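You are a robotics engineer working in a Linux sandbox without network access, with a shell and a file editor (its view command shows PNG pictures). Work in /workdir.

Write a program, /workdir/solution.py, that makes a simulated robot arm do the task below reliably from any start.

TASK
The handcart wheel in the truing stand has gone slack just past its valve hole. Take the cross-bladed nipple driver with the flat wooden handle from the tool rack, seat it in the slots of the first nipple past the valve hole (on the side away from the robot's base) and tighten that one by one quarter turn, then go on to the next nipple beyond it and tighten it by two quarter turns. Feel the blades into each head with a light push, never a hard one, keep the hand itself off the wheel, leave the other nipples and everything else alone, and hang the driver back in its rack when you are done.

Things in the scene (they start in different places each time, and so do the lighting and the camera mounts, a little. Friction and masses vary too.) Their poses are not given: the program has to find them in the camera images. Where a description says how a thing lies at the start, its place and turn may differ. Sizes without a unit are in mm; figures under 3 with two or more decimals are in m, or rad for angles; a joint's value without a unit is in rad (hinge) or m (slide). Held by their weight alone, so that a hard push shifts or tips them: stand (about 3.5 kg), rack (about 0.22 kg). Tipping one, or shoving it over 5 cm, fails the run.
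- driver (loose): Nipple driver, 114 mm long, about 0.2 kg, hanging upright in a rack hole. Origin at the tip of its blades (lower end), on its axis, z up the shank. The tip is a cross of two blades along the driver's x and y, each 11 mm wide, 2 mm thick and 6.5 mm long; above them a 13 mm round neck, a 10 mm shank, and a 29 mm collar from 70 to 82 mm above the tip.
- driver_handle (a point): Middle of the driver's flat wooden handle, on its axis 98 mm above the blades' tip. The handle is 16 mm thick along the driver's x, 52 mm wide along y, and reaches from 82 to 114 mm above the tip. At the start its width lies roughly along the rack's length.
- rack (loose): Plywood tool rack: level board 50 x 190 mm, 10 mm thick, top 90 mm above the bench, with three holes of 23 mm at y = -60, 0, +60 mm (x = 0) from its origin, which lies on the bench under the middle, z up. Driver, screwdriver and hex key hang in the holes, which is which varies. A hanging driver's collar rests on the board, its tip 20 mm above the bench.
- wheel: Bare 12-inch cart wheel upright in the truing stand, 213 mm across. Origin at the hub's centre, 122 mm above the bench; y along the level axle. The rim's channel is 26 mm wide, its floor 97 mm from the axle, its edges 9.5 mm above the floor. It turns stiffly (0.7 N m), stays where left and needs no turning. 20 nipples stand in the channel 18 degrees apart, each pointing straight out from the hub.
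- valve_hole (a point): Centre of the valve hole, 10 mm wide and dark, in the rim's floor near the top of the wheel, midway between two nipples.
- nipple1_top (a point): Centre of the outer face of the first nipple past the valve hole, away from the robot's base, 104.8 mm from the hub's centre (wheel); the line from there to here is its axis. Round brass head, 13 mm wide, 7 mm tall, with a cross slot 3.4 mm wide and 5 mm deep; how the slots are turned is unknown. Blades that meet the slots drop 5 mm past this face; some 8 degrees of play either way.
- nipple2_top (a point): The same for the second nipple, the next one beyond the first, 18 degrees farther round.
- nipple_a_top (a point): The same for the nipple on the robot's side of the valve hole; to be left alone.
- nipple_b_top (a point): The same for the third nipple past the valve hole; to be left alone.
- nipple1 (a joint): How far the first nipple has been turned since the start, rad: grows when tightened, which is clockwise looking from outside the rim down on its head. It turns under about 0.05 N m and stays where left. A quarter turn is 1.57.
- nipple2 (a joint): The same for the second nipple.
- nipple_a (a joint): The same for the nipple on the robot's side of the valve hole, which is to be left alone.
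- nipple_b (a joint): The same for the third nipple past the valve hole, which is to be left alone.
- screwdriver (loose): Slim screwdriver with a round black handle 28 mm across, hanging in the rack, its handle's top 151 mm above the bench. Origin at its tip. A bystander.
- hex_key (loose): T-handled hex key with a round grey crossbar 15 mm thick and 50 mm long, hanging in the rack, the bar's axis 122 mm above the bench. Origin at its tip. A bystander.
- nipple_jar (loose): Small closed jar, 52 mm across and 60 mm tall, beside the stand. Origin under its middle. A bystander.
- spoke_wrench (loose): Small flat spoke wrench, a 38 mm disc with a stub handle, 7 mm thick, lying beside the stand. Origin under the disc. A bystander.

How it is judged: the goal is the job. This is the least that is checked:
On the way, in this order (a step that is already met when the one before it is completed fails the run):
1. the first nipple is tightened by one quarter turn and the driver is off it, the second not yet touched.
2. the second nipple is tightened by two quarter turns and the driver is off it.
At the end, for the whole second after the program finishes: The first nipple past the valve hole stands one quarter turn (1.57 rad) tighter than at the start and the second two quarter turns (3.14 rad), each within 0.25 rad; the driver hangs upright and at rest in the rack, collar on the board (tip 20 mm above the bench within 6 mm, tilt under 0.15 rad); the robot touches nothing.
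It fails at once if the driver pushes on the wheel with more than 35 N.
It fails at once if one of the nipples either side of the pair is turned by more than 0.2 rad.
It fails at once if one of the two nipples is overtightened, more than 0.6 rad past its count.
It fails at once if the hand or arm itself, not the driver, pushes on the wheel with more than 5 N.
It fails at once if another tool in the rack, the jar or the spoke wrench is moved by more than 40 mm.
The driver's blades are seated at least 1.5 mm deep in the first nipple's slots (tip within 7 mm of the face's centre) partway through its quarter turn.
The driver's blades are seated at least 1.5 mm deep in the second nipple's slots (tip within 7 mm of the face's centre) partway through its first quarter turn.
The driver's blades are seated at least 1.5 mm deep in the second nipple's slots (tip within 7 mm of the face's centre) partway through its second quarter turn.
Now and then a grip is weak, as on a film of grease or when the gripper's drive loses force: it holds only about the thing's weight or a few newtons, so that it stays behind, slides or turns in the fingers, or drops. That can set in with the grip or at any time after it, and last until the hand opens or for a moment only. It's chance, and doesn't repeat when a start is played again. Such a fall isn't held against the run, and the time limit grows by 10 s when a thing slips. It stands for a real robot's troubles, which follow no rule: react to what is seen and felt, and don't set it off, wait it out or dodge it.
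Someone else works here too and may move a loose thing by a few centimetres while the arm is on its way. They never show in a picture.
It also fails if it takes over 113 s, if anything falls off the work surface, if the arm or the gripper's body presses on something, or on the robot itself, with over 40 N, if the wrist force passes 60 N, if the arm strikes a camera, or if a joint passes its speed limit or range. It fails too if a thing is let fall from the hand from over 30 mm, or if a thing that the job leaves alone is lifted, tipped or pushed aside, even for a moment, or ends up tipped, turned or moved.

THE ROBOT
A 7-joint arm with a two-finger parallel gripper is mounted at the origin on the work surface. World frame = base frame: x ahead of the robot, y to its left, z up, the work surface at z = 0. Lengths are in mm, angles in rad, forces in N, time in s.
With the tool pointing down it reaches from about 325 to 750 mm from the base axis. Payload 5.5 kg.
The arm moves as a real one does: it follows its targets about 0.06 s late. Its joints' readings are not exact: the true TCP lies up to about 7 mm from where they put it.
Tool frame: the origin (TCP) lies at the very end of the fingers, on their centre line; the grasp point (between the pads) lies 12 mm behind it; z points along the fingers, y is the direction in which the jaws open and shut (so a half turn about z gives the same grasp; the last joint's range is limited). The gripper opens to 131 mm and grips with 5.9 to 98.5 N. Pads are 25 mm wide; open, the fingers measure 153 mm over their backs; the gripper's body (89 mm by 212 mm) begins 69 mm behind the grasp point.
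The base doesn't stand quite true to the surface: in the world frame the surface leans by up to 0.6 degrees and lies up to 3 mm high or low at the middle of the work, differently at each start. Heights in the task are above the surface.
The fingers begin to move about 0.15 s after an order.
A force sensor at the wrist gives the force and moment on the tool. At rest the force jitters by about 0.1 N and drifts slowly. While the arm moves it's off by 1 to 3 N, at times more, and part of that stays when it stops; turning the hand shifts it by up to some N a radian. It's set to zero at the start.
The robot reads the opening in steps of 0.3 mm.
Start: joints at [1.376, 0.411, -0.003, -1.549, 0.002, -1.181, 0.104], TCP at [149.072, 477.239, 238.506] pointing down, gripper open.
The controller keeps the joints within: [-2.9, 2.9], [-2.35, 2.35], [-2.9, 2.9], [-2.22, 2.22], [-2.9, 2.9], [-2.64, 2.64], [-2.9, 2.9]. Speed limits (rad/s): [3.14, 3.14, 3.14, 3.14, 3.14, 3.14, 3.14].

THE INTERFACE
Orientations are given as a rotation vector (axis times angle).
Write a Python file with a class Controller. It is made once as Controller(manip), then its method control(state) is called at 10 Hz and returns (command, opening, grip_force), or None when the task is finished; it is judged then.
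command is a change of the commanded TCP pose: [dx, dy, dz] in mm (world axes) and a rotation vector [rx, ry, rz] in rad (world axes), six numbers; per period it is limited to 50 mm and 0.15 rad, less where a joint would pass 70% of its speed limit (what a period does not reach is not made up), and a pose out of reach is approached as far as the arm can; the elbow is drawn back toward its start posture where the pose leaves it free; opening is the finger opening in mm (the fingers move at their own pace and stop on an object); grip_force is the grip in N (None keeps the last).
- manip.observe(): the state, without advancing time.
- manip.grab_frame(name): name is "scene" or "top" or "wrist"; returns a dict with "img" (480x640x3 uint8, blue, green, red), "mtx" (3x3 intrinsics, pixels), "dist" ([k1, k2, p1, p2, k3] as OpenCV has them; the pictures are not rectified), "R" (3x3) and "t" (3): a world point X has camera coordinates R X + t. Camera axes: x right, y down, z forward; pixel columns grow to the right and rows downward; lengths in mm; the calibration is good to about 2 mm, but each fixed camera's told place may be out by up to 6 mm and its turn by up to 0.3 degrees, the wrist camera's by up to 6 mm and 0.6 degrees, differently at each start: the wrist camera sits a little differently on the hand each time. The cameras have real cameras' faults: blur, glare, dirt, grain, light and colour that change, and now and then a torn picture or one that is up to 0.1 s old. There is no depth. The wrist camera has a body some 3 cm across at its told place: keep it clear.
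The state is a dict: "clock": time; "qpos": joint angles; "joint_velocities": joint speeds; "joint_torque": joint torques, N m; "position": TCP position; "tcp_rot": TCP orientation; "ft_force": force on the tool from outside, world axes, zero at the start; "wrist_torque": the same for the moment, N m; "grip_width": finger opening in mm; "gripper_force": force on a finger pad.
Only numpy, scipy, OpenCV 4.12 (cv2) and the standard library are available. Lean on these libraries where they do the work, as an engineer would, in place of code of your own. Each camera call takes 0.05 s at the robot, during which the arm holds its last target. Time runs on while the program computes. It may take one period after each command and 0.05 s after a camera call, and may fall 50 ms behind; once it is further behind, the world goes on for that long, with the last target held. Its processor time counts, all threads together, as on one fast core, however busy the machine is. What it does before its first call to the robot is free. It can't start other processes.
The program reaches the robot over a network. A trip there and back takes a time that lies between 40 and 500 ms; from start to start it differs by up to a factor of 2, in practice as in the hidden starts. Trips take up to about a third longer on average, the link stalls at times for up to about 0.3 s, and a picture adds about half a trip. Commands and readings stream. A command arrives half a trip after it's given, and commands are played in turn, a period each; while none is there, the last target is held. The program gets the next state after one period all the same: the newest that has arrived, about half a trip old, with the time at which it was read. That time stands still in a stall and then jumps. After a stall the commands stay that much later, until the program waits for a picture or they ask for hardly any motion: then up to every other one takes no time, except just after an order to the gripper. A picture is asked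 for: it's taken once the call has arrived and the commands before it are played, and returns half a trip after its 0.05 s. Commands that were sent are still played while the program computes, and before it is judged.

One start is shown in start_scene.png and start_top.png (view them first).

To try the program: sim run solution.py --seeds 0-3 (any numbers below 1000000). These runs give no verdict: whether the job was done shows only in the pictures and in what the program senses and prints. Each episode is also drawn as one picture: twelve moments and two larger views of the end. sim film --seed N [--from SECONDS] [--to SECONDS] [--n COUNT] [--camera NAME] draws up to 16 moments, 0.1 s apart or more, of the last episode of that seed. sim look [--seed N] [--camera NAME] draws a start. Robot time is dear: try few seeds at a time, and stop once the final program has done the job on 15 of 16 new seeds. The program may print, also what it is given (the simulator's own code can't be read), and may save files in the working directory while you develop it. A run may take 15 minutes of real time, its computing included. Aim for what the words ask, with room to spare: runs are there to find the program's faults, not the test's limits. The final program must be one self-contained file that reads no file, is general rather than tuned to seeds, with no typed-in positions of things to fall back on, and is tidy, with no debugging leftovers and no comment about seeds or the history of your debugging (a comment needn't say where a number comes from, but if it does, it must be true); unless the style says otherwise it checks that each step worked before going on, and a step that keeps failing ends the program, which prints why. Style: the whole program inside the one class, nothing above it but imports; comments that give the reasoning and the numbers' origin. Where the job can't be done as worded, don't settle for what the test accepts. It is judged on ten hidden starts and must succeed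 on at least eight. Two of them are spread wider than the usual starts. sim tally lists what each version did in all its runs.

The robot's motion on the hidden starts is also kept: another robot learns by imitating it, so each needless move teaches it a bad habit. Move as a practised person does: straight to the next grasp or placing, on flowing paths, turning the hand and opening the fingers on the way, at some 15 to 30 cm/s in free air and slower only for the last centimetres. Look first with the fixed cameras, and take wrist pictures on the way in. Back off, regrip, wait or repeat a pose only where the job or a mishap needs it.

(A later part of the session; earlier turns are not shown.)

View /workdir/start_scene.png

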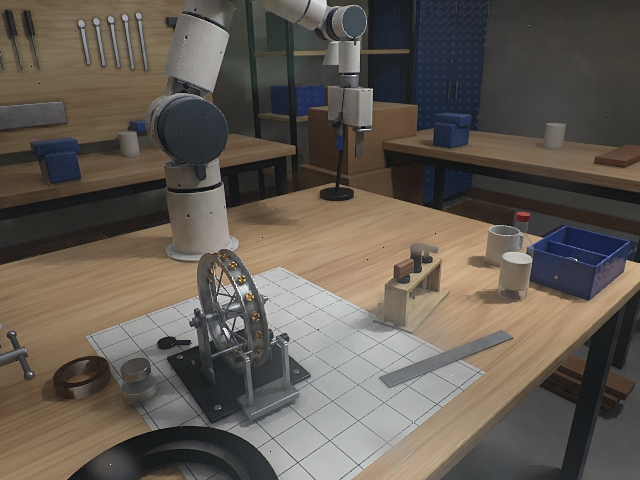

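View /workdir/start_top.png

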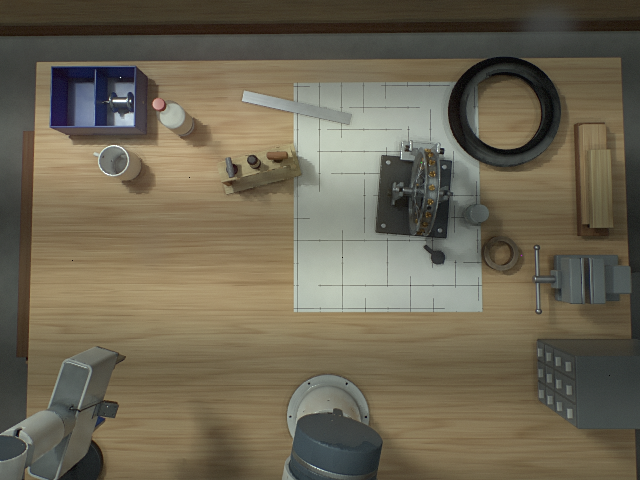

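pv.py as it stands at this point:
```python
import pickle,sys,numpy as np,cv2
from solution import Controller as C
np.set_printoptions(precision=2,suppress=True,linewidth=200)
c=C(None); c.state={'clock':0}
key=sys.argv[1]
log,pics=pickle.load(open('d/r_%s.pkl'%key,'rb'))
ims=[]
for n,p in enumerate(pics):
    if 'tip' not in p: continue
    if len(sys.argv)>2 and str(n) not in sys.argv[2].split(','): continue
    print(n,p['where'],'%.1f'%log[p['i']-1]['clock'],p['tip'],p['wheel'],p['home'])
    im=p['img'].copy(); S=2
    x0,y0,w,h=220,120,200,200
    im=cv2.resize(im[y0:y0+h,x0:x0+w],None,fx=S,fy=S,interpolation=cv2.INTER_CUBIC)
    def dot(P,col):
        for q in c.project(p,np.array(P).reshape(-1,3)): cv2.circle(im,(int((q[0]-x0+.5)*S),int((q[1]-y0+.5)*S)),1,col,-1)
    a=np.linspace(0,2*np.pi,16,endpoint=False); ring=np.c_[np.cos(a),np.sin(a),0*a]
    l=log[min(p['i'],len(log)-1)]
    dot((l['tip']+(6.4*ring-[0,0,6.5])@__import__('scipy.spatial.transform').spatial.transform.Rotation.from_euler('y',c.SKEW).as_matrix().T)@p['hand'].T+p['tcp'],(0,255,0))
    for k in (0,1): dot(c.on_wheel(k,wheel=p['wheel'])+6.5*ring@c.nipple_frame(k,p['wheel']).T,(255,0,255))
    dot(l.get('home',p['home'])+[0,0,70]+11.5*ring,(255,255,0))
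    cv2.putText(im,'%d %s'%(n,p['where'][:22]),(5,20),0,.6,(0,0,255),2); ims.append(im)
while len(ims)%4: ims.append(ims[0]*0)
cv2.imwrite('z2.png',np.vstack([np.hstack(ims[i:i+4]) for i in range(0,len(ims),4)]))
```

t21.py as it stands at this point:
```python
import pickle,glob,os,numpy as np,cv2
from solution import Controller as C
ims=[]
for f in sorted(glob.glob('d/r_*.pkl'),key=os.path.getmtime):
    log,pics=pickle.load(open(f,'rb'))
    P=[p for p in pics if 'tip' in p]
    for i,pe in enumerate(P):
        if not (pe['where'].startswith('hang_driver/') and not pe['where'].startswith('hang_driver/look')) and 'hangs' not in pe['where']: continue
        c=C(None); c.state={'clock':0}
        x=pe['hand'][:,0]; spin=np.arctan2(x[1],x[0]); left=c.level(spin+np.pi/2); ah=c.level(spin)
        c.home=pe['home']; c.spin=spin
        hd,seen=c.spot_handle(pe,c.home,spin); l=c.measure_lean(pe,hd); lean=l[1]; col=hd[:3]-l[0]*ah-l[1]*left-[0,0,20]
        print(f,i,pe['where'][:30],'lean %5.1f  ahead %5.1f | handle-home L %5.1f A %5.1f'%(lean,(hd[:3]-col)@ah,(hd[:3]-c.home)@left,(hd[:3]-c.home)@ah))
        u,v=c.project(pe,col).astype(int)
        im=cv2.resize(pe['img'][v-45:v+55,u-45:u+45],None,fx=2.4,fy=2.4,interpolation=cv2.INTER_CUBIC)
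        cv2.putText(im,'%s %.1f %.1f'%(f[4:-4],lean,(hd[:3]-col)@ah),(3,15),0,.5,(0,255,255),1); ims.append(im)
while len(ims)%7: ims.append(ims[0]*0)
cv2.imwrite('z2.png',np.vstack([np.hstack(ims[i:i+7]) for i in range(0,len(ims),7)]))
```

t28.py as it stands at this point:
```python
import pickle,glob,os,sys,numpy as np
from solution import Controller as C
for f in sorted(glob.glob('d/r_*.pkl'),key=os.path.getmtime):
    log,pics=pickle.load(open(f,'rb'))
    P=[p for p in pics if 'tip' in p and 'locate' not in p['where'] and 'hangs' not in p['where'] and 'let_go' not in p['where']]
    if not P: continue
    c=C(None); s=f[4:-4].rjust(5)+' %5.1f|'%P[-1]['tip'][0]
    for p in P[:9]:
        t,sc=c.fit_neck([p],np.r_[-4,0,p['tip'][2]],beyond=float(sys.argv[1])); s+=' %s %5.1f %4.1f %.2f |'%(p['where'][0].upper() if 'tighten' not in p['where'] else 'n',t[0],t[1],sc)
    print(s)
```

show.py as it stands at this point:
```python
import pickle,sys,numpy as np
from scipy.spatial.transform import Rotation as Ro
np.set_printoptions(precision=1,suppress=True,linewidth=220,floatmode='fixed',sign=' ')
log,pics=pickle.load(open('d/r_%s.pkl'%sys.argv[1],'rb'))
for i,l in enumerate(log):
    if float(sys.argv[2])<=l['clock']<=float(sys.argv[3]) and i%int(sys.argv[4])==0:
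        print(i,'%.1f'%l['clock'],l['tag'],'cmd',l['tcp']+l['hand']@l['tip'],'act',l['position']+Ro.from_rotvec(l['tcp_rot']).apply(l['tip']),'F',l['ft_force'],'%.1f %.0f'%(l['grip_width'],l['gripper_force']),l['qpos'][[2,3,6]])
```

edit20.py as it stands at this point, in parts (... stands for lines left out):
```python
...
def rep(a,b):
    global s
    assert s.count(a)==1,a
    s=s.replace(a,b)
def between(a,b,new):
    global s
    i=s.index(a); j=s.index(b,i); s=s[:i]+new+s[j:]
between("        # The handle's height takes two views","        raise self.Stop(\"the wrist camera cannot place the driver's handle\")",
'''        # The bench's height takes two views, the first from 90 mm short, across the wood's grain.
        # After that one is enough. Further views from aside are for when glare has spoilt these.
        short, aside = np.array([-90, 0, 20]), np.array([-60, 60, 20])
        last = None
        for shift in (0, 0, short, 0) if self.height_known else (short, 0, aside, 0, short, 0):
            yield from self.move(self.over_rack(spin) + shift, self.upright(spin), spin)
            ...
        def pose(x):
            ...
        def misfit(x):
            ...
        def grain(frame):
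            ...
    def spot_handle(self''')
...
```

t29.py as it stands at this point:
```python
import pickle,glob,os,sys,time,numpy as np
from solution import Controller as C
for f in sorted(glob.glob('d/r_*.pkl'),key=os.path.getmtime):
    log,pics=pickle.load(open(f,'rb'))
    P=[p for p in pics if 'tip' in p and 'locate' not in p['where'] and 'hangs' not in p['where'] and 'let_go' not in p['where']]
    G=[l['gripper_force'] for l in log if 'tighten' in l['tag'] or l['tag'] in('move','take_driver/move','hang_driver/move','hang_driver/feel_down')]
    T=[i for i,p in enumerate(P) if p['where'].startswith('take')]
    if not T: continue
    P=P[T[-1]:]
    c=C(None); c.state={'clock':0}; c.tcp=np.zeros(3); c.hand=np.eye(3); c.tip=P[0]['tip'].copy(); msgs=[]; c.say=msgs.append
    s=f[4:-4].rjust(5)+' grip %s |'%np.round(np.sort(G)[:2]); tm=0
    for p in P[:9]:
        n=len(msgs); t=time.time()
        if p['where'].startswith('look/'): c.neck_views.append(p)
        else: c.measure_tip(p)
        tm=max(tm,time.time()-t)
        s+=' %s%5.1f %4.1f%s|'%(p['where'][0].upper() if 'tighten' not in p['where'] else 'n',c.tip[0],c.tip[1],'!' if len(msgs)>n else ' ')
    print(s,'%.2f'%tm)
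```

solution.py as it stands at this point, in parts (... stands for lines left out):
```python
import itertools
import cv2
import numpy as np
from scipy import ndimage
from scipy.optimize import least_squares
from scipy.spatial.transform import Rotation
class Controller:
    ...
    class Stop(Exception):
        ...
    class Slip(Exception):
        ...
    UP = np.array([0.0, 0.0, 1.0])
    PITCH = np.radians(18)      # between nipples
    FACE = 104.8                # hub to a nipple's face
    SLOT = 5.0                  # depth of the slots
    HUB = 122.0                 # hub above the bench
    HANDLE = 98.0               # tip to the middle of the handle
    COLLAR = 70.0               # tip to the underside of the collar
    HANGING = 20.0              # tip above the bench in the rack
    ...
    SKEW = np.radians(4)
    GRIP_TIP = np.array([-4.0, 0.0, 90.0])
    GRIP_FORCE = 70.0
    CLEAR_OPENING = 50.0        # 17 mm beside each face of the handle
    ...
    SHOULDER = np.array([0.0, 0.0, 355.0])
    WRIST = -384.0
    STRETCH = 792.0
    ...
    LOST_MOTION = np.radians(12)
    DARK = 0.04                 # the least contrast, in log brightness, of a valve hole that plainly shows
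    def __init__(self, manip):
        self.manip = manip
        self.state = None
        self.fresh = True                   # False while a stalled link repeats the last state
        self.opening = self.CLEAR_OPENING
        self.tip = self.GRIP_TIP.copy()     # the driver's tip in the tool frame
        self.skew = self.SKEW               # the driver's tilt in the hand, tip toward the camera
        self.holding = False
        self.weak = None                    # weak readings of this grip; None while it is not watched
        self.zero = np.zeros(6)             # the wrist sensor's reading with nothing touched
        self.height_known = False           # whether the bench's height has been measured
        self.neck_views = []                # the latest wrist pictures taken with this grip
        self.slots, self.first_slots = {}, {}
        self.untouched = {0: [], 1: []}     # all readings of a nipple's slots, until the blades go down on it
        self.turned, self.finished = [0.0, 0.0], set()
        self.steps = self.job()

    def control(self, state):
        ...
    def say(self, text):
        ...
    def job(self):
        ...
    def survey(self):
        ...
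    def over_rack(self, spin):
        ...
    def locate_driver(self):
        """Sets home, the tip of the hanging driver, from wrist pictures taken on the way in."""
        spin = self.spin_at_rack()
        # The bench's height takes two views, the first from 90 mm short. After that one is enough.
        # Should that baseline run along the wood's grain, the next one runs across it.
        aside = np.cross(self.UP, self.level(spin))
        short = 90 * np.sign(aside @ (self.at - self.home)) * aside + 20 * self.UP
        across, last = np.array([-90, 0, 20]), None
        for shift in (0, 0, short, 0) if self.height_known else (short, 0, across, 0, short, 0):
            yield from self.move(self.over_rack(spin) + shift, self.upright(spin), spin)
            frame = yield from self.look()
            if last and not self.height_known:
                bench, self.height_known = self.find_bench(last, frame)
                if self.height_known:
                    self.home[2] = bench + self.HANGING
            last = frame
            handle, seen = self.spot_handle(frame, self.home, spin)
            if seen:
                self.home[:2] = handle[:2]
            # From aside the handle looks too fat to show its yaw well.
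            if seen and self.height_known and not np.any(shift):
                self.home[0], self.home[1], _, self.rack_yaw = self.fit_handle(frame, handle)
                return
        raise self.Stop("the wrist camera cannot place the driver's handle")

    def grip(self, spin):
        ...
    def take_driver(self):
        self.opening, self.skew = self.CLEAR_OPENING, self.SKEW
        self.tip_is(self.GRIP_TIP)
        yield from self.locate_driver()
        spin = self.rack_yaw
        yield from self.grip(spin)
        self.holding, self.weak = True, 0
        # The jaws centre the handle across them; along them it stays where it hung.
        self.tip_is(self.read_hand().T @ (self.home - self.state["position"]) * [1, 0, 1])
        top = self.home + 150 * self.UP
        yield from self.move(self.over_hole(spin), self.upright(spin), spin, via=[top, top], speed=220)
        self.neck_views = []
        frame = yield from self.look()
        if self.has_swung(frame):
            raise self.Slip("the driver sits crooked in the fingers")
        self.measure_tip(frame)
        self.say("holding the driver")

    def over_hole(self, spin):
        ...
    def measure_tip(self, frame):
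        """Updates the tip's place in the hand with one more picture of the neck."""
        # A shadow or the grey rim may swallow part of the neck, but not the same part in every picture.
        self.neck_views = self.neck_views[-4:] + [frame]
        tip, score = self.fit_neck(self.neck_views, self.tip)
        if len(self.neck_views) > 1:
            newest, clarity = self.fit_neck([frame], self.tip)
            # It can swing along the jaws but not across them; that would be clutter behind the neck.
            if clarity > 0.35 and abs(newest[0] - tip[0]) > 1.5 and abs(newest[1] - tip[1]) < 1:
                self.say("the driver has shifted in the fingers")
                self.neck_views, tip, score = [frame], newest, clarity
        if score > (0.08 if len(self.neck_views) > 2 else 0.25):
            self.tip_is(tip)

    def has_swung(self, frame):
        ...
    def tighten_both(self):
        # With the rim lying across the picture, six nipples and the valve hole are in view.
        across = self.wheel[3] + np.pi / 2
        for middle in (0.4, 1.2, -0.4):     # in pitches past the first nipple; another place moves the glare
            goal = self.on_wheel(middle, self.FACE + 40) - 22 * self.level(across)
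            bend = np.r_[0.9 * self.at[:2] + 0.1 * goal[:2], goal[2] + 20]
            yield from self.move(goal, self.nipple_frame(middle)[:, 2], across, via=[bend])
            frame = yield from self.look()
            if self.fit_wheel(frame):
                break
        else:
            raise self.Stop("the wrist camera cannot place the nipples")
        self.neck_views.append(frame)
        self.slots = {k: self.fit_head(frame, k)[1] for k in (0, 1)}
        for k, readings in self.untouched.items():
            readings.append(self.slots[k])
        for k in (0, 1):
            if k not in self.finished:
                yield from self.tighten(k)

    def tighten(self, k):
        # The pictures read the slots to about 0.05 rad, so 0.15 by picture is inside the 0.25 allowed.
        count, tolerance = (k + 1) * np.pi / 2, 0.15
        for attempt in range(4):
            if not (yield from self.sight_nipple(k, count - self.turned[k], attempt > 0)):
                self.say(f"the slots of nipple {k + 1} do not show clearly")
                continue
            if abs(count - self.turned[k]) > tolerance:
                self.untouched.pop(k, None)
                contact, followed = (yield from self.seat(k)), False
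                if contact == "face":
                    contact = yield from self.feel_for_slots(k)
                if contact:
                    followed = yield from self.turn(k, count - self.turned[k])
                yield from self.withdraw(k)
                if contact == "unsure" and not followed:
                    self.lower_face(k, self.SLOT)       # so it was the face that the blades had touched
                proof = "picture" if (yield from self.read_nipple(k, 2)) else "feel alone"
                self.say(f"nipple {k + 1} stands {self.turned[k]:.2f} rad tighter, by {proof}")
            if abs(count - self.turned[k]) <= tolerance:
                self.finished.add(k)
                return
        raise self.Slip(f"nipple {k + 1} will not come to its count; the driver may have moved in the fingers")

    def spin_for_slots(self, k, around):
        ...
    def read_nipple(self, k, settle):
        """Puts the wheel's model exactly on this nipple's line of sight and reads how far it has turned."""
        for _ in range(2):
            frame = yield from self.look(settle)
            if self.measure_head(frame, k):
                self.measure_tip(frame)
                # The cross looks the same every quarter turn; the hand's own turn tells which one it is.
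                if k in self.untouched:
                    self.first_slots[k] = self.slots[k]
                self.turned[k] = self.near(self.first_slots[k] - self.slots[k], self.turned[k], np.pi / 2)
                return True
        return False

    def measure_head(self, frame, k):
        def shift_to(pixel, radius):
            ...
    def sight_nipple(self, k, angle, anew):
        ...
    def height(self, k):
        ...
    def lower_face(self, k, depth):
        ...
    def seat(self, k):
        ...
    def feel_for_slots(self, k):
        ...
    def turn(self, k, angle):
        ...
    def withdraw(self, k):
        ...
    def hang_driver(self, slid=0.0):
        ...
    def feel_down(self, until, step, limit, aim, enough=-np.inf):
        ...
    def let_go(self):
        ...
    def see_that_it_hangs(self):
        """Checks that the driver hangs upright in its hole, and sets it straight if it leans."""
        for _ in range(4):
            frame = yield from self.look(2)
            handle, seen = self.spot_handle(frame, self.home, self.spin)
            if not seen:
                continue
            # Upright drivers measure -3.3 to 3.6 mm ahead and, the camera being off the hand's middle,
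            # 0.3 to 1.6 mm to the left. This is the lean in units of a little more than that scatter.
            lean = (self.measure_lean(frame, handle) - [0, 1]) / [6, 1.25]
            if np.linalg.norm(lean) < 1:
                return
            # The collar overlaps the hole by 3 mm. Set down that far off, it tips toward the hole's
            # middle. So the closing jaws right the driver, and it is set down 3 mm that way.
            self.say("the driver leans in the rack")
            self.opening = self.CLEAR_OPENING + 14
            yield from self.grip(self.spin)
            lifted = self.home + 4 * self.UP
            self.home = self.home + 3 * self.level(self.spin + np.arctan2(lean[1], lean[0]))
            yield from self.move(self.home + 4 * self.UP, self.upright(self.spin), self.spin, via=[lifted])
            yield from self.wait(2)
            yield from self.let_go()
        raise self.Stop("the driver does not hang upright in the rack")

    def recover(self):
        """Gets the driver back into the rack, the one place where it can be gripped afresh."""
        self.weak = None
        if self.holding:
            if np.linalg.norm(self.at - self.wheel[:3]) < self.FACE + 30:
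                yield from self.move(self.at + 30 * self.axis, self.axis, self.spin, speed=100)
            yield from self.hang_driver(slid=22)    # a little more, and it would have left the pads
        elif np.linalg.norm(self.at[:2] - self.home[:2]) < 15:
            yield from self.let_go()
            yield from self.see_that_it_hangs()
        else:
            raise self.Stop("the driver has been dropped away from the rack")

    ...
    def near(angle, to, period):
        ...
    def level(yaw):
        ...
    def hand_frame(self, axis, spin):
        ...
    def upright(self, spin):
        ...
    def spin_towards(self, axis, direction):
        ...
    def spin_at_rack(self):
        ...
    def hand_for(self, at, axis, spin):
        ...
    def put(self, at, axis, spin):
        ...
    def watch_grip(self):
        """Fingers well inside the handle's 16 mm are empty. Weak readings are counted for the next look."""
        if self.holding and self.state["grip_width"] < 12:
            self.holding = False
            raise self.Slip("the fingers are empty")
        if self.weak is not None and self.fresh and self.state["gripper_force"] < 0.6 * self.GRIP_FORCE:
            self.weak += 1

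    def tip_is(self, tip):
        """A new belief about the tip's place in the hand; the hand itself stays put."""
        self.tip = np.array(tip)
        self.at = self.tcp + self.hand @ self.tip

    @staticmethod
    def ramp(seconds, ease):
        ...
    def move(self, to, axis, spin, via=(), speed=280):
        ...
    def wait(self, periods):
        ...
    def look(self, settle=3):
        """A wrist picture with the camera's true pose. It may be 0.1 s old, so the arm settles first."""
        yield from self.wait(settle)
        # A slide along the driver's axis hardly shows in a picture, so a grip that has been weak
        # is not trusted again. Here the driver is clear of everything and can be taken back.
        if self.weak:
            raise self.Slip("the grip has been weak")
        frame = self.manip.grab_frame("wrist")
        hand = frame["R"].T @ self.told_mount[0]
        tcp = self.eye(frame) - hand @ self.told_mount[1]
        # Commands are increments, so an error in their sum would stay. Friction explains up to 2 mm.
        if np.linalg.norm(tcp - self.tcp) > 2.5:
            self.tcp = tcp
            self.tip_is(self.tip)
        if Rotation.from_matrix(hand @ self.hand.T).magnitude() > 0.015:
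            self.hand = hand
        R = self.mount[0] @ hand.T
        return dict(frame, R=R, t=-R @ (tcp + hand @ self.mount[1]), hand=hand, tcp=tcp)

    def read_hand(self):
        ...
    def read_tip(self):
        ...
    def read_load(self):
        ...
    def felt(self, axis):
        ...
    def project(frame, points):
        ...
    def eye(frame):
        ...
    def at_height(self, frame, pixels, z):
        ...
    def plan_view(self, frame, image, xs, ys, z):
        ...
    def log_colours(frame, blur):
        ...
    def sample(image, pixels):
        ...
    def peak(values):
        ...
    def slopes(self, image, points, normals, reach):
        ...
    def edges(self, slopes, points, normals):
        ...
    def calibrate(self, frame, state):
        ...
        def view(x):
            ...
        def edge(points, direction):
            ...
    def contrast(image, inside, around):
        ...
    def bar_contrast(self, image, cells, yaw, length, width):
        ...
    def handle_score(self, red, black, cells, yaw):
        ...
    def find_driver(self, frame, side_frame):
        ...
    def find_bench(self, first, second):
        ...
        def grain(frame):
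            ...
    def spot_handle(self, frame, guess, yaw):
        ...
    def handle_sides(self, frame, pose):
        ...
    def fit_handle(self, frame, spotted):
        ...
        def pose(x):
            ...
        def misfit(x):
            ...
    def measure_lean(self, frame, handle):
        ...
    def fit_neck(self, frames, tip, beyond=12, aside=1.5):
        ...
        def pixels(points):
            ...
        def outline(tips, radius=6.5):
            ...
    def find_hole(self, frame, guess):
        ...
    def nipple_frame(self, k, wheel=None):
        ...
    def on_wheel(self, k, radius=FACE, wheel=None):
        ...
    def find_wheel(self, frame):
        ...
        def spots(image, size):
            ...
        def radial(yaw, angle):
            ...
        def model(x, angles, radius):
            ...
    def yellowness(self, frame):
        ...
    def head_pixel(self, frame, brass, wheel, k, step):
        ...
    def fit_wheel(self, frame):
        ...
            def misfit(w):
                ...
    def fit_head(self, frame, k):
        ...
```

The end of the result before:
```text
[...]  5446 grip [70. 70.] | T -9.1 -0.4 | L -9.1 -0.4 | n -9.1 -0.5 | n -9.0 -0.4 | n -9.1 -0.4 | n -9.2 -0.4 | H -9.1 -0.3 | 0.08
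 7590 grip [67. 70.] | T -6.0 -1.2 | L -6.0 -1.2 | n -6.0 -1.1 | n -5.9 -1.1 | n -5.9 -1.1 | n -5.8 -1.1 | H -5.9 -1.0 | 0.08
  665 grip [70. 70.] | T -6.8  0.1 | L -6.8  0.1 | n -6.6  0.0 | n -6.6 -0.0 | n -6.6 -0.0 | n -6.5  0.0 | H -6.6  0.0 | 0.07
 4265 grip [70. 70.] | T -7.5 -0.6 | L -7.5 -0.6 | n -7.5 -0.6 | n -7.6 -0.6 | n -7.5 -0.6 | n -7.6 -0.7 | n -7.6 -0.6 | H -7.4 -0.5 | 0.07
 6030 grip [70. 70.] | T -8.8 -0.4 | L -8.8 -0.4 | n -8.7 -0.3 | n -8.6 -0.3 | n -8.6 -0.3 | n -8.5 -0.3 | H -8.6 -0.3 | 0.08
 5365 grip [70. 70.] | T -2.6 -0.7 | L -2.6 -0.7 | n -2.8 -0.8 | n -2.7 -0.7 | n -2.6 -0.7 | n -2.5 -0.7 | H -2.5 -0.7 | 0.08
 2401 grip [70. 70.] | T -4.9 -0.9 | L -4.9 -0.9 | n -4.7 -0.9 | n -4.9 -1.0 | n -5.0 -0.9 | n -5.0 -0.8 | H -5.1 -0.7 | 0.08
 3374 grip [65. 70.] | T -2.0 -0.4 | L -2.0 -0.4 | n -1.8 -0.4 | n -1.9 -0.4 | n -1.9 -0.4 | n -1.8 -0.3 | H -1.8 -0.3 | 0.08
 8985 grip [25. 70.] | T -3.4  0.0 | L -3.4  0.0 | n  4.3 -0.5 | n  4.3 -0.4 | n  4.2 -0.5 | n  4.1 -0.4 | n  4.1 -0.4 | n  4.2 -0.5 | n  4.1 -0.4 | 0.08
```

```bash
cd /workdir && cat > edit26.py <<'E'
exec(open('edit20.py').read().split('between("        # The handle')[0])
rep("        self.neck_views.append(frame)\n","        self.measure_tip(frame)\n")
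rep("else 0.25):","else 0.18):")
rep('''        self.weak = None
        if self.holding:''','''        self.weak, self.neck_views = None, []
        if self.holding:''')
rep("< 0.6 * self.GRIP_FORCE","< 0.7 * self.GRIP_FORCE")
open('solution.py','w').write(s)
E
python3 edit26.py; sed -i "s/if p\['where'\].startswith('look\/'): c.neck_views.append(p)/if 0: pass/" t29.py; python3 t29.py | cut -c1-125; python3 mkdev.py fake.txt; sim run dev.py --seeds 124
```

```text
 2550 grip [0. 0.] | T -3.4 -0.9 | L -3.3 -1.0 | n -3.2 -1.0 | n -3.2 -0.9 | n -3.2 -0.9 | n -3.2 -1.0 | H -3.4 -0.9 | H -3.5
 9442 grip [0. 0.] | T -4.0  0.2 | L -4.0 -0.1 | n -4.0  0.0 | n -3.9  0.1 | n -3.8  0.1 | n -3.7  0.1 | H -3.8  0.1 | H -3.8
 3971 grip [0. 0.] | T -2.7 -0.0 | L -2.7 -0.2 | n -2.7 -0.0 | n -2.5 -0.0 | n -2.5  0.1 | n -2.6  0.1 | H -2.5  0.1 | H -2.5
 6844 grip [0. 0.] | T -1.1 -0.3 | L -1.1 -0.3 | n -1.0 -0.5 | n -1.0 -0.5 | n -0.9 -0.5 | n -0.9 -0.5 | H -0.9 -0.5 | H -0.9
  100 grip [0. 0.] | T -5.2 -0.4 | L -5.0 -0.5 | n -5.0 -0.5 | n -5.0 -0.4 | n -4.9 -0.4 | n -4.7 -0.3 | H -4.9 -0.3 | H -4.9
 6168 grip [0. 0.] | T -0.3 -0.4 | L -0.3 -0.5 | n -0.3 -0.4 | n -0.3 -0.4 | n -0.2 -0.5 | n -0.2 -0.4 | H -0.1 -0.4 | H -0.1
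  408 grip [0. 0.] | T -4.3 -0.5 | L -4.2 -0.5 | n -4.0 -0.4 | n -4.0 -0.5 | n -4.0 -0.6 | n -3.9 -0.6 | H -4.1 -0.6 | H -4.1
 8044 grip [0. 0.] | T -1.2 -0.1 | L -1.0 -0.2 | n -1.0 -0.2 | n -0.9 -0.2 | n -1.0 -0.2 | n -0.9 -0.3 | H -1.1 -0.3 | 0.08
 2359 grip [0. 0.] | T -4.3 -0.3 | L -4.2 -0.4 | n -4.1 -0.4 | n -4.1 -0.3 | n -4.1 -0.3 | n -4.0 -0.2 | H -4.0 -0.2 | 0.08
 2641 grip [0. 0.] | T -3.2 -0.4 | L -3.1 -0.4 | n -3.0 -0.4 | n -3.0 -0.4 | n -2.9 -0.4 | n -2.8 -0.4 | H -3.0 -0.4 | 0.08
  543 grip [0. 0.] | T  0.5 -0.0 | L  0.5 -0.1 | n  0.6 -0.1 | n  0.7 -0.2 | n  0.6 -0.2 | n  0.6 -0.2 | H  0.6 -0.2 | 0.08
 3343 grip [0. 0.] | T -1.3 -0.5 | L -1.1 -0.6 | n -1.1 -0.5 | n -1.0 -0.5 | n -1.0 -0.5 | n -0.9 -0.5 | H -1.1 -0.4 | H  5.2
 4926 grip [0. 0.] | T -6.0 -0.1 | L -5.9 -0.1 | n -5.8 -0.1 | n -5.8 -0.1 | n -5.7 -0.1 | n -5.6 -0.0 | H -5.7  0.1 | 0.08
  437 grip [0. 0.] | T -9.1  0.0 | L -9.0 -0.1 | n -8.9  0.0 | n -8.8  0.0 | n -8.8 -0.0 | n -8.6 -0.1 | H -8.8 -0.0 | 0.08
 7553 grip [0. 0.] | T -5.4 -0.3 | L -4.9 -0.1 | n -4.9 -0.2 | n -4.9 -0.2 | n -4.8 -0.1 | n -4.6 -0.1 | H -4.8 -0.2 | 0.08
 2805 grip [0. 0.] | T -4.6 -0.4 | L -4.5 -0.3 | n -4.4 -0.4 | n -4.3 -0.4 | n -4.3 -0.4 | n -4.0 -0.6 | H -4.2 -0.5 | 0.08
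 6842 grip [0. 0.] | T -6.4 -0.2 | L -6.2 -0.4 | n -6.2 -0.4 | n -6.2 -0.4 | n -6.1 -0.3 | n -5.9 -0.2 | H -6.2 -0.2 | 0.08
 6391 grip [0. 0.] | T -3.2 -0.4 | L -3.0 -0.4 | n -3.0 -0.3 | n -3.0 -0.3 | n -2.9 -0.3 | n -2.8 -0.3 | H -3.0 -0.3 | 0.08
 9352 grip [0. 0.] | T -2.8  0.0 | L -2.7 -0.1 | n -2.7 -0.1 | H -2.7 -0.2 | 0.07
 7864 grip [0. 0.] | T -3.6 -0.1 | L -3.5 -0.2 | n -3.5 -0.2 | n -3.5 -0.2 | n -3.4 -0.2 | n -3.4 -0.1 | H -3.5 -0.1 | 0.08
  420 grip [70. 70.] | T -5.1  0.0 | L -5.1  0.0 | n -5.1  0.0 | n -6.4  0.0 | n -6.4  0.1 | n -6.3  0.1 | H -6.4  0.1 | 0.08
 5446 grip [70. 70.] | T -9.1 -0.4 | L -9.1 -0.5 | n -9.1 -0.5 | n -9.0 -0.4 | n -9.1 -0.4 | n -9.2 -0.4 | H -9.1 -0.3 | 0.08
 7590 grip [67. 70.] | T -6.0 -1.2 | L -6.0 -1.2 | n -5.9 -1.1 | n -5.9 -1.1 | n -5.9 -1.1 | n -5.8 -1.1 | H -5.9 -1.0 | 0.08
  665 grip [70. 70.] | T -6.8  0.1 | L -6.6  0.1 | n -6.6  0.0 | n -6.6 -0.0 | n -6.6 -0.0 | n -6.5  0.0 | H -6.6  0.0 | 0.08
 4265 grip [70. 70.] | T -7.5 -0.6 | L -7.4 -0.6 | n -7.5 -0.6 | n -7.6 -0.6 | n -7.5 -0.6 | n -7.6 -0.7 | n -7.6 -0.6 | H -7
 6030 grip [70. 70.] | T -8.8 -0.4 | L -8.7 -0.4 | n -8.6 -0.3 | n -8.6 -0.3 | n -8.6 -0.3 | n -8.5 -0.3 | H -8.6 -0.3 | 0.09
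 5365 grip [70. 70.] | T -2.6 -0.7 | L -2.6 -0.8 | n -2.8 -0.8 | n -2.7 -0.7 | n -2.6 -0.7 | n -2.5 -0.7 | H -2.5 -0.7 | 0.08
 2401 grip [70. 70.] | T -4.9 -0.9 | L -4.7 -0.9 | n -4.7 -0.9 | n -4.9 -1.0 | n -5.0 -0.9 | n -5.0 -0.8 | H -5.1 -0.7 | 0.08
 3374 grip [65. 70.] | T -2.0 -0.4 | L -1.9 -0.3 | n -1.8 -0.4 | n -1.9 -0.4 | n -1.9 -0.4 | n -1.8 -0.3 | H -1.8 -0.3 | 0.08
 8985 grip [25. 70.] | T  4.4 -0.5 | L  4.5 -0.5 | n  4.3 -0.5 | n  4.3 -0.4 | n  4.2 -0.5 | n  4.1 -0.4 | n  4.1 -0.4 | n  4
seed 124: ran (110.58 s, 2.51 s of it while the program computed)
  peaks (forces smoothed over 0.04 s; joint_speed as a share of its limit): {'wrist_N': 15.99, 'joint_speed': 0.59}
  printed:
    key 8985
      8.7 s  holding the driver
     13.1 s  the grip has been weak
     34.8 s  holding the driver
     47.4 s  nipple 1: touch at -6.5 mm, floor
     51.5 s  nipple 1 stands 1.64 rad tighter, by picture
     60.5 s  nipple 2: touch at -3.3 mm, unsure
     66.8 s  the grip has been weak
     88.7 s  holding the driver
    104.6 s  the driver leans in the rack
    108.8 s  done
seed 124 drawn, picture: /workdir/pics/film_184_124.png
1 run
```

```bash
cd /workdir && python3 pv.py 8985 | cut -c1-110; python3 t21.py | tail -3
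```

View /workdir/z2.png

```text
3 take_driver/locate_driver/look/look/wait 3.6 [-4.  0. 90.] [609.16 -94.93 122.     0.55  -0.01] [510.  132.5
4 take_driver/locate_driver/look/look/wait 4.8 [-4.  0. 90.] [609.16 -94.93 122.     0.55  -0.01] [500. 136.  
5 take_driver/look/look/wait 8.6 [-3.57  0.   90.81] [609.16 -94.93 122.     0.55  -0.01] [501.74 133.53  17.7
6 look/look/wait 10.9 [-3.57  0.   90.81] [609.16 -94.93 122.     0.55  -0.01] [501.74 133.53  17.78]
7 recover/hang_driver/look/look/wait 15.6 [-3.57  0.   90.81] [599.03 -97.41 118.29   0.55   0.01] [501.74 133
8 recover/hang_driver/see_that_it_hangs/look/look/wait 29.9 [-4.  0. 90.] [599.03 -97.41 118.29   0.55   0.01]
9 take_driver/locate_driver/look/look/wait 31.0 [-4.  0. 90.] [599.03 -97.41 118.29   0.55   0.01] [502.44 132
10 take_driver/look/look/wait 34.7 [-4.25  0.   89.72] [599.03 -97.41 118.29   0.55   0.01] [502.56 134.88  17
11 look/look/wait 37.0 [-4.25  0.   89.72] [599.03 -97.41 118.29   0.55   0.01] [502.56 134.88  17.78]
12 tighten/sight_nipple/read_nipple/look/look/wait 39.1 [-4.25  0.   89.72] [597.24 -98.41 118.67   0.55   0.0
13 tighten/read_nipple/look/look/wait 51.4 [-5.09 -0.19 89.72] [596.73 -98.65 117.14   0.55   0.03] [502.56 13
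14 tighten/sight_nipple/read_nipple/look/look/wait 54.4 [-5.04 -0.23 89.72] [ 598.39 -100.87  117.13    0.55  
15 recover/hang_driver/look/look/wait 69.4 [-5.07 -0.16 89.72] [597.96 -97.6  118.47   0.55   0.03] [502.56 13
16 recover/hang_driver/see_that_it_hangs/look/look/wait 83.9 [-4.  0. 90.] [597.96 -97.6  118.47   0.55   0.03
17 take_driver/locate_driver/look/look/wait 85.0 [-4.  0. 90.] [597.96 -97.6  118.47   0.55   0.03] [501.16 12
18 take_driver/look/look/wait 88.6 [-4.7   0.   89.08] [597.96 -97.6  118.47   0.55   0.03] [502.1  131.22  17
19 look/look/wait 92.8 [-1.84  0.51 89.08] [597.96 -97.6  118.47   0.55   0.03] [502.1  131.22  17.78]
20 tighten/sight_nipple/read_nipple/look/look/wait 94.8 [-1.67  0.33 89.08] [596.35 -98.87 118.35   0.55   0.0
21 hang_driver/look/look/wait 97.1 [-1.66  0.32 89.08] [596.46 -98.92 118.32   0.55   0.05] [502.1  131.22  17
22 hang_driver/see_that_it_hangs/look/look/wait 104.5 [-4.  0. 90.] [596.46 -98.92 118.32   0.55   0.05] [502.
23 hang_driver/see_that_it_hangs/look/look/wait 108.7 [-4.  0. 90.] [596.46 -98.92 118.32   0.55   0.05] [503.
d/r_8985.pkl 13 recover/hang_driver/see_that_i lean   1.0  ahead  -2.3 | handle-home L   0.2 A  -2.1
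d/r_8985.pkl 19 hang_driver/see_that_it_hangs/ lean   0.4  ahead  -5.4 | handle-home L  -0.4 A   0.6
d/r_8985.pkl 20 hang_driver/see_that_it_hangs/ lean   0.1  ahead  -3.6 | handle-home L  -1.9 A   0.8
```

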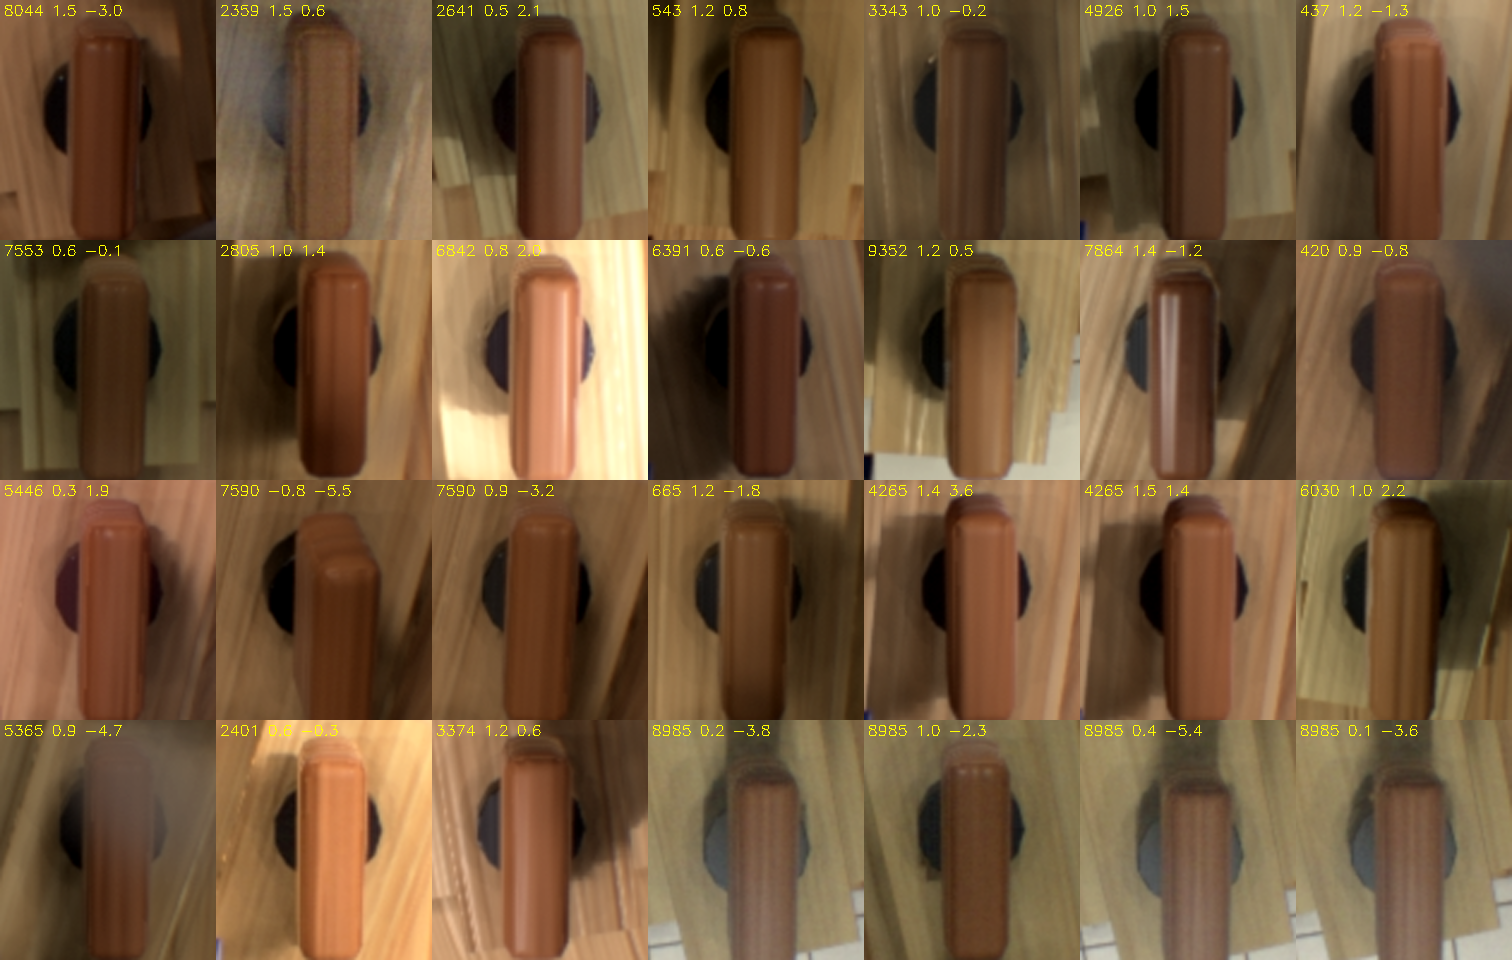

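```bash
cd /workdir && cat > edit27.py <<'E'
exec(open('edit20.py').read().split('between("        # The handle')[0])
rep("measure -3.3 to 3.6 mm ahead","measure -5.4 to 3.6 mm ahead")
rep("# 0.3 to 1.6 mm to the left. This is the lean in units of a little more than that scatter.","# 0.1 to 1.6 mm to the left. The lean is counted in units of about 1.5 times that scatter.")
rep("- [0, 1]) / [6, 1.25]","- [-0.5, 0.8]) / [7.5, 1.2]")
rep('''        # A slide along the driver's axis hardly shows in a picture, so a grip that has been weak
        # is not trusted again. Here the driver is clear of everything and can be taken back.
        if self.weak:
            raise self.Slip("the grip has been weak")
''','')
rep('''    def tip_is(self, tip):''','''    def check_grip(self):
        """A slide along the driver's axis hardly shows in a picture, so a grip once weak is not trusted again.

        This is asked where the driver is clear of everything and can be taken back.
        """
        if self.weak:
            raise self.Slip("the grip has been weak")

    def tip_is(self, tip):''')
rep("Weak readings are counted for the next look.","Weak readings are counted for check_grip.")
rep('''        frame = yield from self.look()
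        if self.has_swung(frame):''','''        frame = yield from self.look()
        self.check_grip()
        if self.has_swung(frame):''')
between('''            if not (yield from self.sight_nipple(k, count''','''                self.say(f"the slots of''','''            self.check_grip()
            seen = yield from self.sight_nipple(k, count - self.turned[k], attempt > 0)
            self.check_grip()
            if not seen:
''')
between('''                proof = "picture" if''','''            if abs(count - self.turned[k]) <= tolerance''','''                seen = yield from self.read_nipple(k, 2)
                if not seen:
                    self.check_grip()
                proof = "picture" if seen else "feel alone"
                self.say(f"nipple {k + 1} stands {self.turned[k]:.2f} rad tighter, by {proof}")
''')
rep('''            frame = yield from self.look()
            hole, seen''','''            frame = yield from self.look()
            self.check_grip()
            hole, seen''')
open('solution.py','w').write(s)
E
python3 edit27.py; awk 'length>120' solution.py; sed -n '/def tighten(self/,/def spin_for_slots/p' solution.py; python3 mkdev.py fake.txt; sim run dev.py --seeds 121
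```

```text
    def tighten(self, k):
        # The pictures read the slots to about 0.05 rad, so 0.15 by picture is inside the 0.25 allowed.
        count, tolerance = (k + 1) * np.pi / 2, 0.15
        for attempt in range(4):
            self.check_grip()
            seen = yield from self.sight_nipple(k, count - self.turned[k], attempt > 0)
            self.check_grip()
            if not seen:
                self.say(f"the slots of nipple {k + 1} do not show clearly")
                continue
            if abs(count - self.turned[k]) > tolerance:
                self.untouched.pop(k, None)
                contact, followed = (yield from self.seat(k)), False
                if contact == "face":
                    contact = yield from self.feel_for_slots(k)
                if contact:
                    followed = yield from self.turn(k, count - self.turned[k])
                yield from self.withdraw(k)
                if contact == "unsure" and not followed:
                    self.lower_face(k, self.SLOT)       # so it was the face that the blades had touched
                seen = yield from self.read_nipple(k, 2)
                if not seen:
                    self.check_grip()
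                proof = "picture" if seen else "feel alone"
                self.say(f"nipple {k + 1} stands {self.turned[k]:.2f} rad tighter, by {proof}")
            if abs(count - self.turned[k]) <= tolerance:
                self.finished.add(k)
                return
        raise self.Slip(f"nipple {k + 1} will not come to its count; the driver may have moved in the fingers")

    def spin_for_slots(self, k, around):
seed 121: ran (105.9 s, 2.37 s of it while the program computed)
  peaks (forces smoothed over 0.04 s; joint_speed as a share of its limit): {'wrist_N': 24.4, 'joint_speed': 0.4}
  printed:
    key 3855
      8.9 s  holding the driver
     17.1 s  nipple 1: touch at 3.8 mm, face
     28.1 s  nipple 1: slots not found
     29.5 s  nipple 1 stands 0.02 rad tighter, by picture
     39.9 s  nipple 1: touch at -4.8 mm, unsure
     41.2 s  nipple 1 does not follow the blades
     42.4 s  nipple 1 stands -0.06 rad tighter, by picture
     50.7 s  nipple 1: touch at -0.2 mm, face
     58.9 s  nipple 1: the blades have dropped in
     60.2 s  nipple 1 does not follow the blades
     61.4 s  nipple 1 stands -0.03 rad tighter, by picture
     67.2 s  nipple 1: touch at 2.4 mm, face
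     73.8 s  nipple 1: slots not found
     75.0 s  nipple 1 stands -0.04 rad tighter, by picture
     75.0 s  nipple 1 will not come to its count; the driver may have moved in the fingers
     84.1 s  the blades have met the board
     90.4 s  the blades have met the board
     97.6 s  the blades have met the board
    104.4 s  the blades have met the board
    Stopped: the driver cannot be brought into the rack's free hole
seed 121 drawn, picture: /workdir/pics/film_185_121.png
1 run
```

```bash
cd /workdir && python3 pv.py 3855 4,5,6,7,8,9,10,11,12,13,16,17 | cut -c1-110; python3 t28.py 21 | tail -1;  python3 t29.py | tail -1; python3 show.py 3855 6.4 8.9 1
```

View /workdir/z2.png

```text
4 take_driver/locate_driver/look/look/wait 5.1 [-4.  0. 90.] [ 531.97 -241.85  122.     -0.2    -0.29] [608. 1
5 take_driver/look/look/wait 8.8 [-5.   -0.   89.81] [ 531.97 -241.85  122.     -0.2    -0.29] [612.   175.35 
6 look/look/wait 11.8 [ 5.03  1.42 89.81] [ 531.97 -241.85  122.     -0.2    -0.29] [612.   175.35  16.49]
7 tighten/sight_nipple/read_nipple/look/look/wait 13.9 [ 5.03  1.42 89.81] [ 534.96 -241.2   115.54   -0.22   
8 tighten/read_nipple/look/look/wait 29.4 [ 5.03  1.42 89.81] [ 532.48 -239.02  123.82   -0.22   -0.28] [612. 
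9 tighten/sight_nipple/read_nipple/look/look/wait 32.0 [ 5.03  1.42 89.81] [ 532.61 -239.77  123.91   -0.22   
10 tighten/read_nipple/look/look/wait 42.3 [ 5.03  1.42 89.81] [ 535.73 -240.45  119.85   -0.22   -0.28] [612.
11 tighten/sight_nipple/read_nipple/look/look/wait 45.5 [ 5.03  1.42 89.81] [ 536.29 -240.75  120.03   -0.22  
12 tighten/read_nipple/look/look/wait 61.3 [ 5.03  1.42 89.81] [ 535.61 -240.84  117.45   -0.22   -0.28] [612.
13 tighten/sight_nipple/read_nipple/look/look/wait 63.3 [ 5.03  1.42 89.81] [ 535.57 -240.25  117.4    -0.22  
16 recover/hang_driver/look/look/wait 85.0 [12.68  1.1  89.81] [ 535.29 -238.4   124.89   -0.22   -0.28] [612.
17 recover/hang_driver/look/look/wait 91.2 [12.68  1.1  89.81] [ 535.29 -238.4   124.89   -0.22   -0.28] [611.
 3855  12.7| T   5.0  1.4 0.21 | L  -1.6 -1.9 0.17 | n -10.2  0.4 0.31 | n  -8.5  1.4 0.41 | n   5.5 -1.3 0.04 | n   7.9  1.3 0.08 | n  -9.1 -1.0 0.34 | n   3.8 -1.6 0.16 | n  -5.5  2.0 0.09 |
 3855 grip [69. 69.] | T  5.0  1.4 | L  5.0  1.4 | n  5.0  1.4 | n  5.0  1.4 | n  5.0  1.4 | n  5.0  1.4 | n  5.0  1.4 | n  5.0  1.4 | n  5.0  1.4 | 0.07
44 6.5 take_driver/grip/move cmd [ 612.0  175.3   21.5] act [ 610.3  167.9   58.7] F [ 1.1  0.4  0.8] 50.1 0 [ 0.1 -1.1 -0.8]
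45 6.5 take_driver/grip/move cmd [ 612.0  175.3   17.6] act [ 610.2  171.0   46.7] F [ 0.7 -1.6  1.1] 50.1 0 [ 0.1 -1.1 -0.7]
46 6.6 take_driver/grip/move cmd [ 612.0  175.4   16.5] act [ 610.5  172.7   35.3] F [ 0.9 -1.0 -0.9] 50.1 0 [ 0.0 -1.1 -0.7]
47 6.7 take_driver/grip/wait cmd [ 612.0  175.4   16.5] act [ 610.0  173.3   25.4] F [-0.1 -0.3 -1.0] 50.1 0 [ 0.0 -1.1 -0.6]
48 6.8 take_driver/grip/wait cmd [ 612.0  175.4   16.5] act [ 610.1  173.5   19.5] F [-0.2 -0.4  0.3] 50.1 0 [ 0.0 -1.1 -0.6]
49 7.0 take_driver/grip/wait cmd [ 612.0  175.4   16.5] act [ 610.9  174.7   17.6] F [ 0.2  0.4  0.1] 50.1 0 [ 0.0 -1.1 -0.6]
50 7.0 take_driver/grip/wait cmd [ 612.0  175.4   16.5] act [ 611.7  174.6   17.7] F [-0.0 -0.0  0.3] 50.1 0 [ 0.0 -1.1 -0.6]
51 7.2 take_driver/grip/wait cmd [ 612.0  175.4   16.5] act [ 612.0  175.0   17.5] F [-0.5  0.4  0.2] 50.1 0 [ 0.0 -1.1 -0.5]
52 7.2 take_driver/grip/wait cmd [ 612.0  175.4   16.5] act [ 613.2  175.0   17.3] F [ 0.1 -0.0  0.8] 43.4 0 [ 0.0 -1.1 -0.5]
53 7.3 take_driver/grip/wait cmd [ 612.0  175.4   16.5] act [ 614.0  175.6   16.7] F [ 1.5 -0.6  2.3] 22.7 3 [ 0.0 -1.1 -0.5]
54 7.4 take_driver/move cmd [ 611.5  174.5   18.4] act [ 613.3  174.5   16.5] F [  0.4   1.0  12.8] 15.7 69 [ 0.1 -1.1 -0.5]
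55 7.5 take_driver/move cmd [ 611.5  174.6   24.0] act [ 613.3  174.5   16.4] F [-0.5  1.8 16.6] 15.7 69 [ 0.1 -1.1 -0.5]
56 7.6 take_driver/move cmd [ 611.5  174.6   35.0] act [ 613.3  174.5   16.4] F [  0.1   2.0  15.8] 15.7 69 [ 0.1 -1.1 -0.5]
57 7.7 take_driver/move cmd [ 611.6  174.7   51.2] act [ 613.3  174.5   16.5] F [ 0.5  0.9  9.6] 15.7 69 [ 0.1 -1.1 -0.5]
58 7.8 take_driver/move cmd [ 611.6  174.8   71.5] act [ 611.6  174.2   17.6] F [ 1.7  1.8 -3.9] 15.7 69 [ 0.1 -1.1 -0.5]
59 7.9 take_driver/move cmd [ 611.7  174.9   93.4] act [ 607.2  172.8   24.2] F [-1.8 -0.1 -2.9] 15.7 69 [ 0.1 -1.1 -0.5]
60 8.1 take_driver/move cmd [ 611.7  174.9  115.2] act [ 608.5  173.2   41.7] F [ 1.1 -0.3 -3.3] 15.7 69 [ 0.1 -1.1 -0.5]
61 8.1 take_driver/move cmd [ 611.6  174.7  135.5] act [ 609.8  173.8   59.9] F [ 1.9  0.9 -2.7] 15.7 69 [ 0.1 -1.1 -0.5]
62 8.2 take_driver/move cmd [ 611.2  174.2  151.7] act [ 609.9  174.2   81.5] F [ 0.8 -1.3 -2.8] 15.7 69 [ 0.1 -1.1 -0.5]
63 8.3 take_driver/move cmd [ 610.4  173.0  162.5] act [ 610.3  173.7  100.2] F [-0.2 -0.2 -3.1] 15.7 69 [ 0.1 -1.0 -0.5]
64 8.4 take_driver/move cmd [ 608.4  170.1  166.4] act [ 610.6  173.7  125.4] F [ 0.3  0.8 -0.8] 15.7 69 [ 0.1 -1.0 -0.5]
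65 8.6 take_driver/move cmd [ 607.5  168.7  166.5] act [ 610.8  173.5  145.3] F [ 1.1  0.3 -2.1] 15.7 69 [ 0.1 -1.0 -0.5]
66 8.7 take_driver/look/look/wait cmd [ 607.5  168.7  166.5] act [ 610.4  172.7  158.3] F [-0.2  0.0 -0.7] 15.7 69 [ 0.2 -0.9 -0.5]
67 8.7 take_driver/look/look/wait cmd [ 607.5  168.7  166.5] act [ 609.7  171.4  164.3] F [-0.5 -0.0 -1.0] 15.7 69 [ 0.2 -0.9 -0.5]
68 8.8 take_driver/look/look/wait cmd [ 607.5  168.7  166.5] act [ 610.2  168.7  168.4] F [ 0.3 -0.5 -0.7] 15.7 69 [ 0.2 -0.9 -0.5]
```

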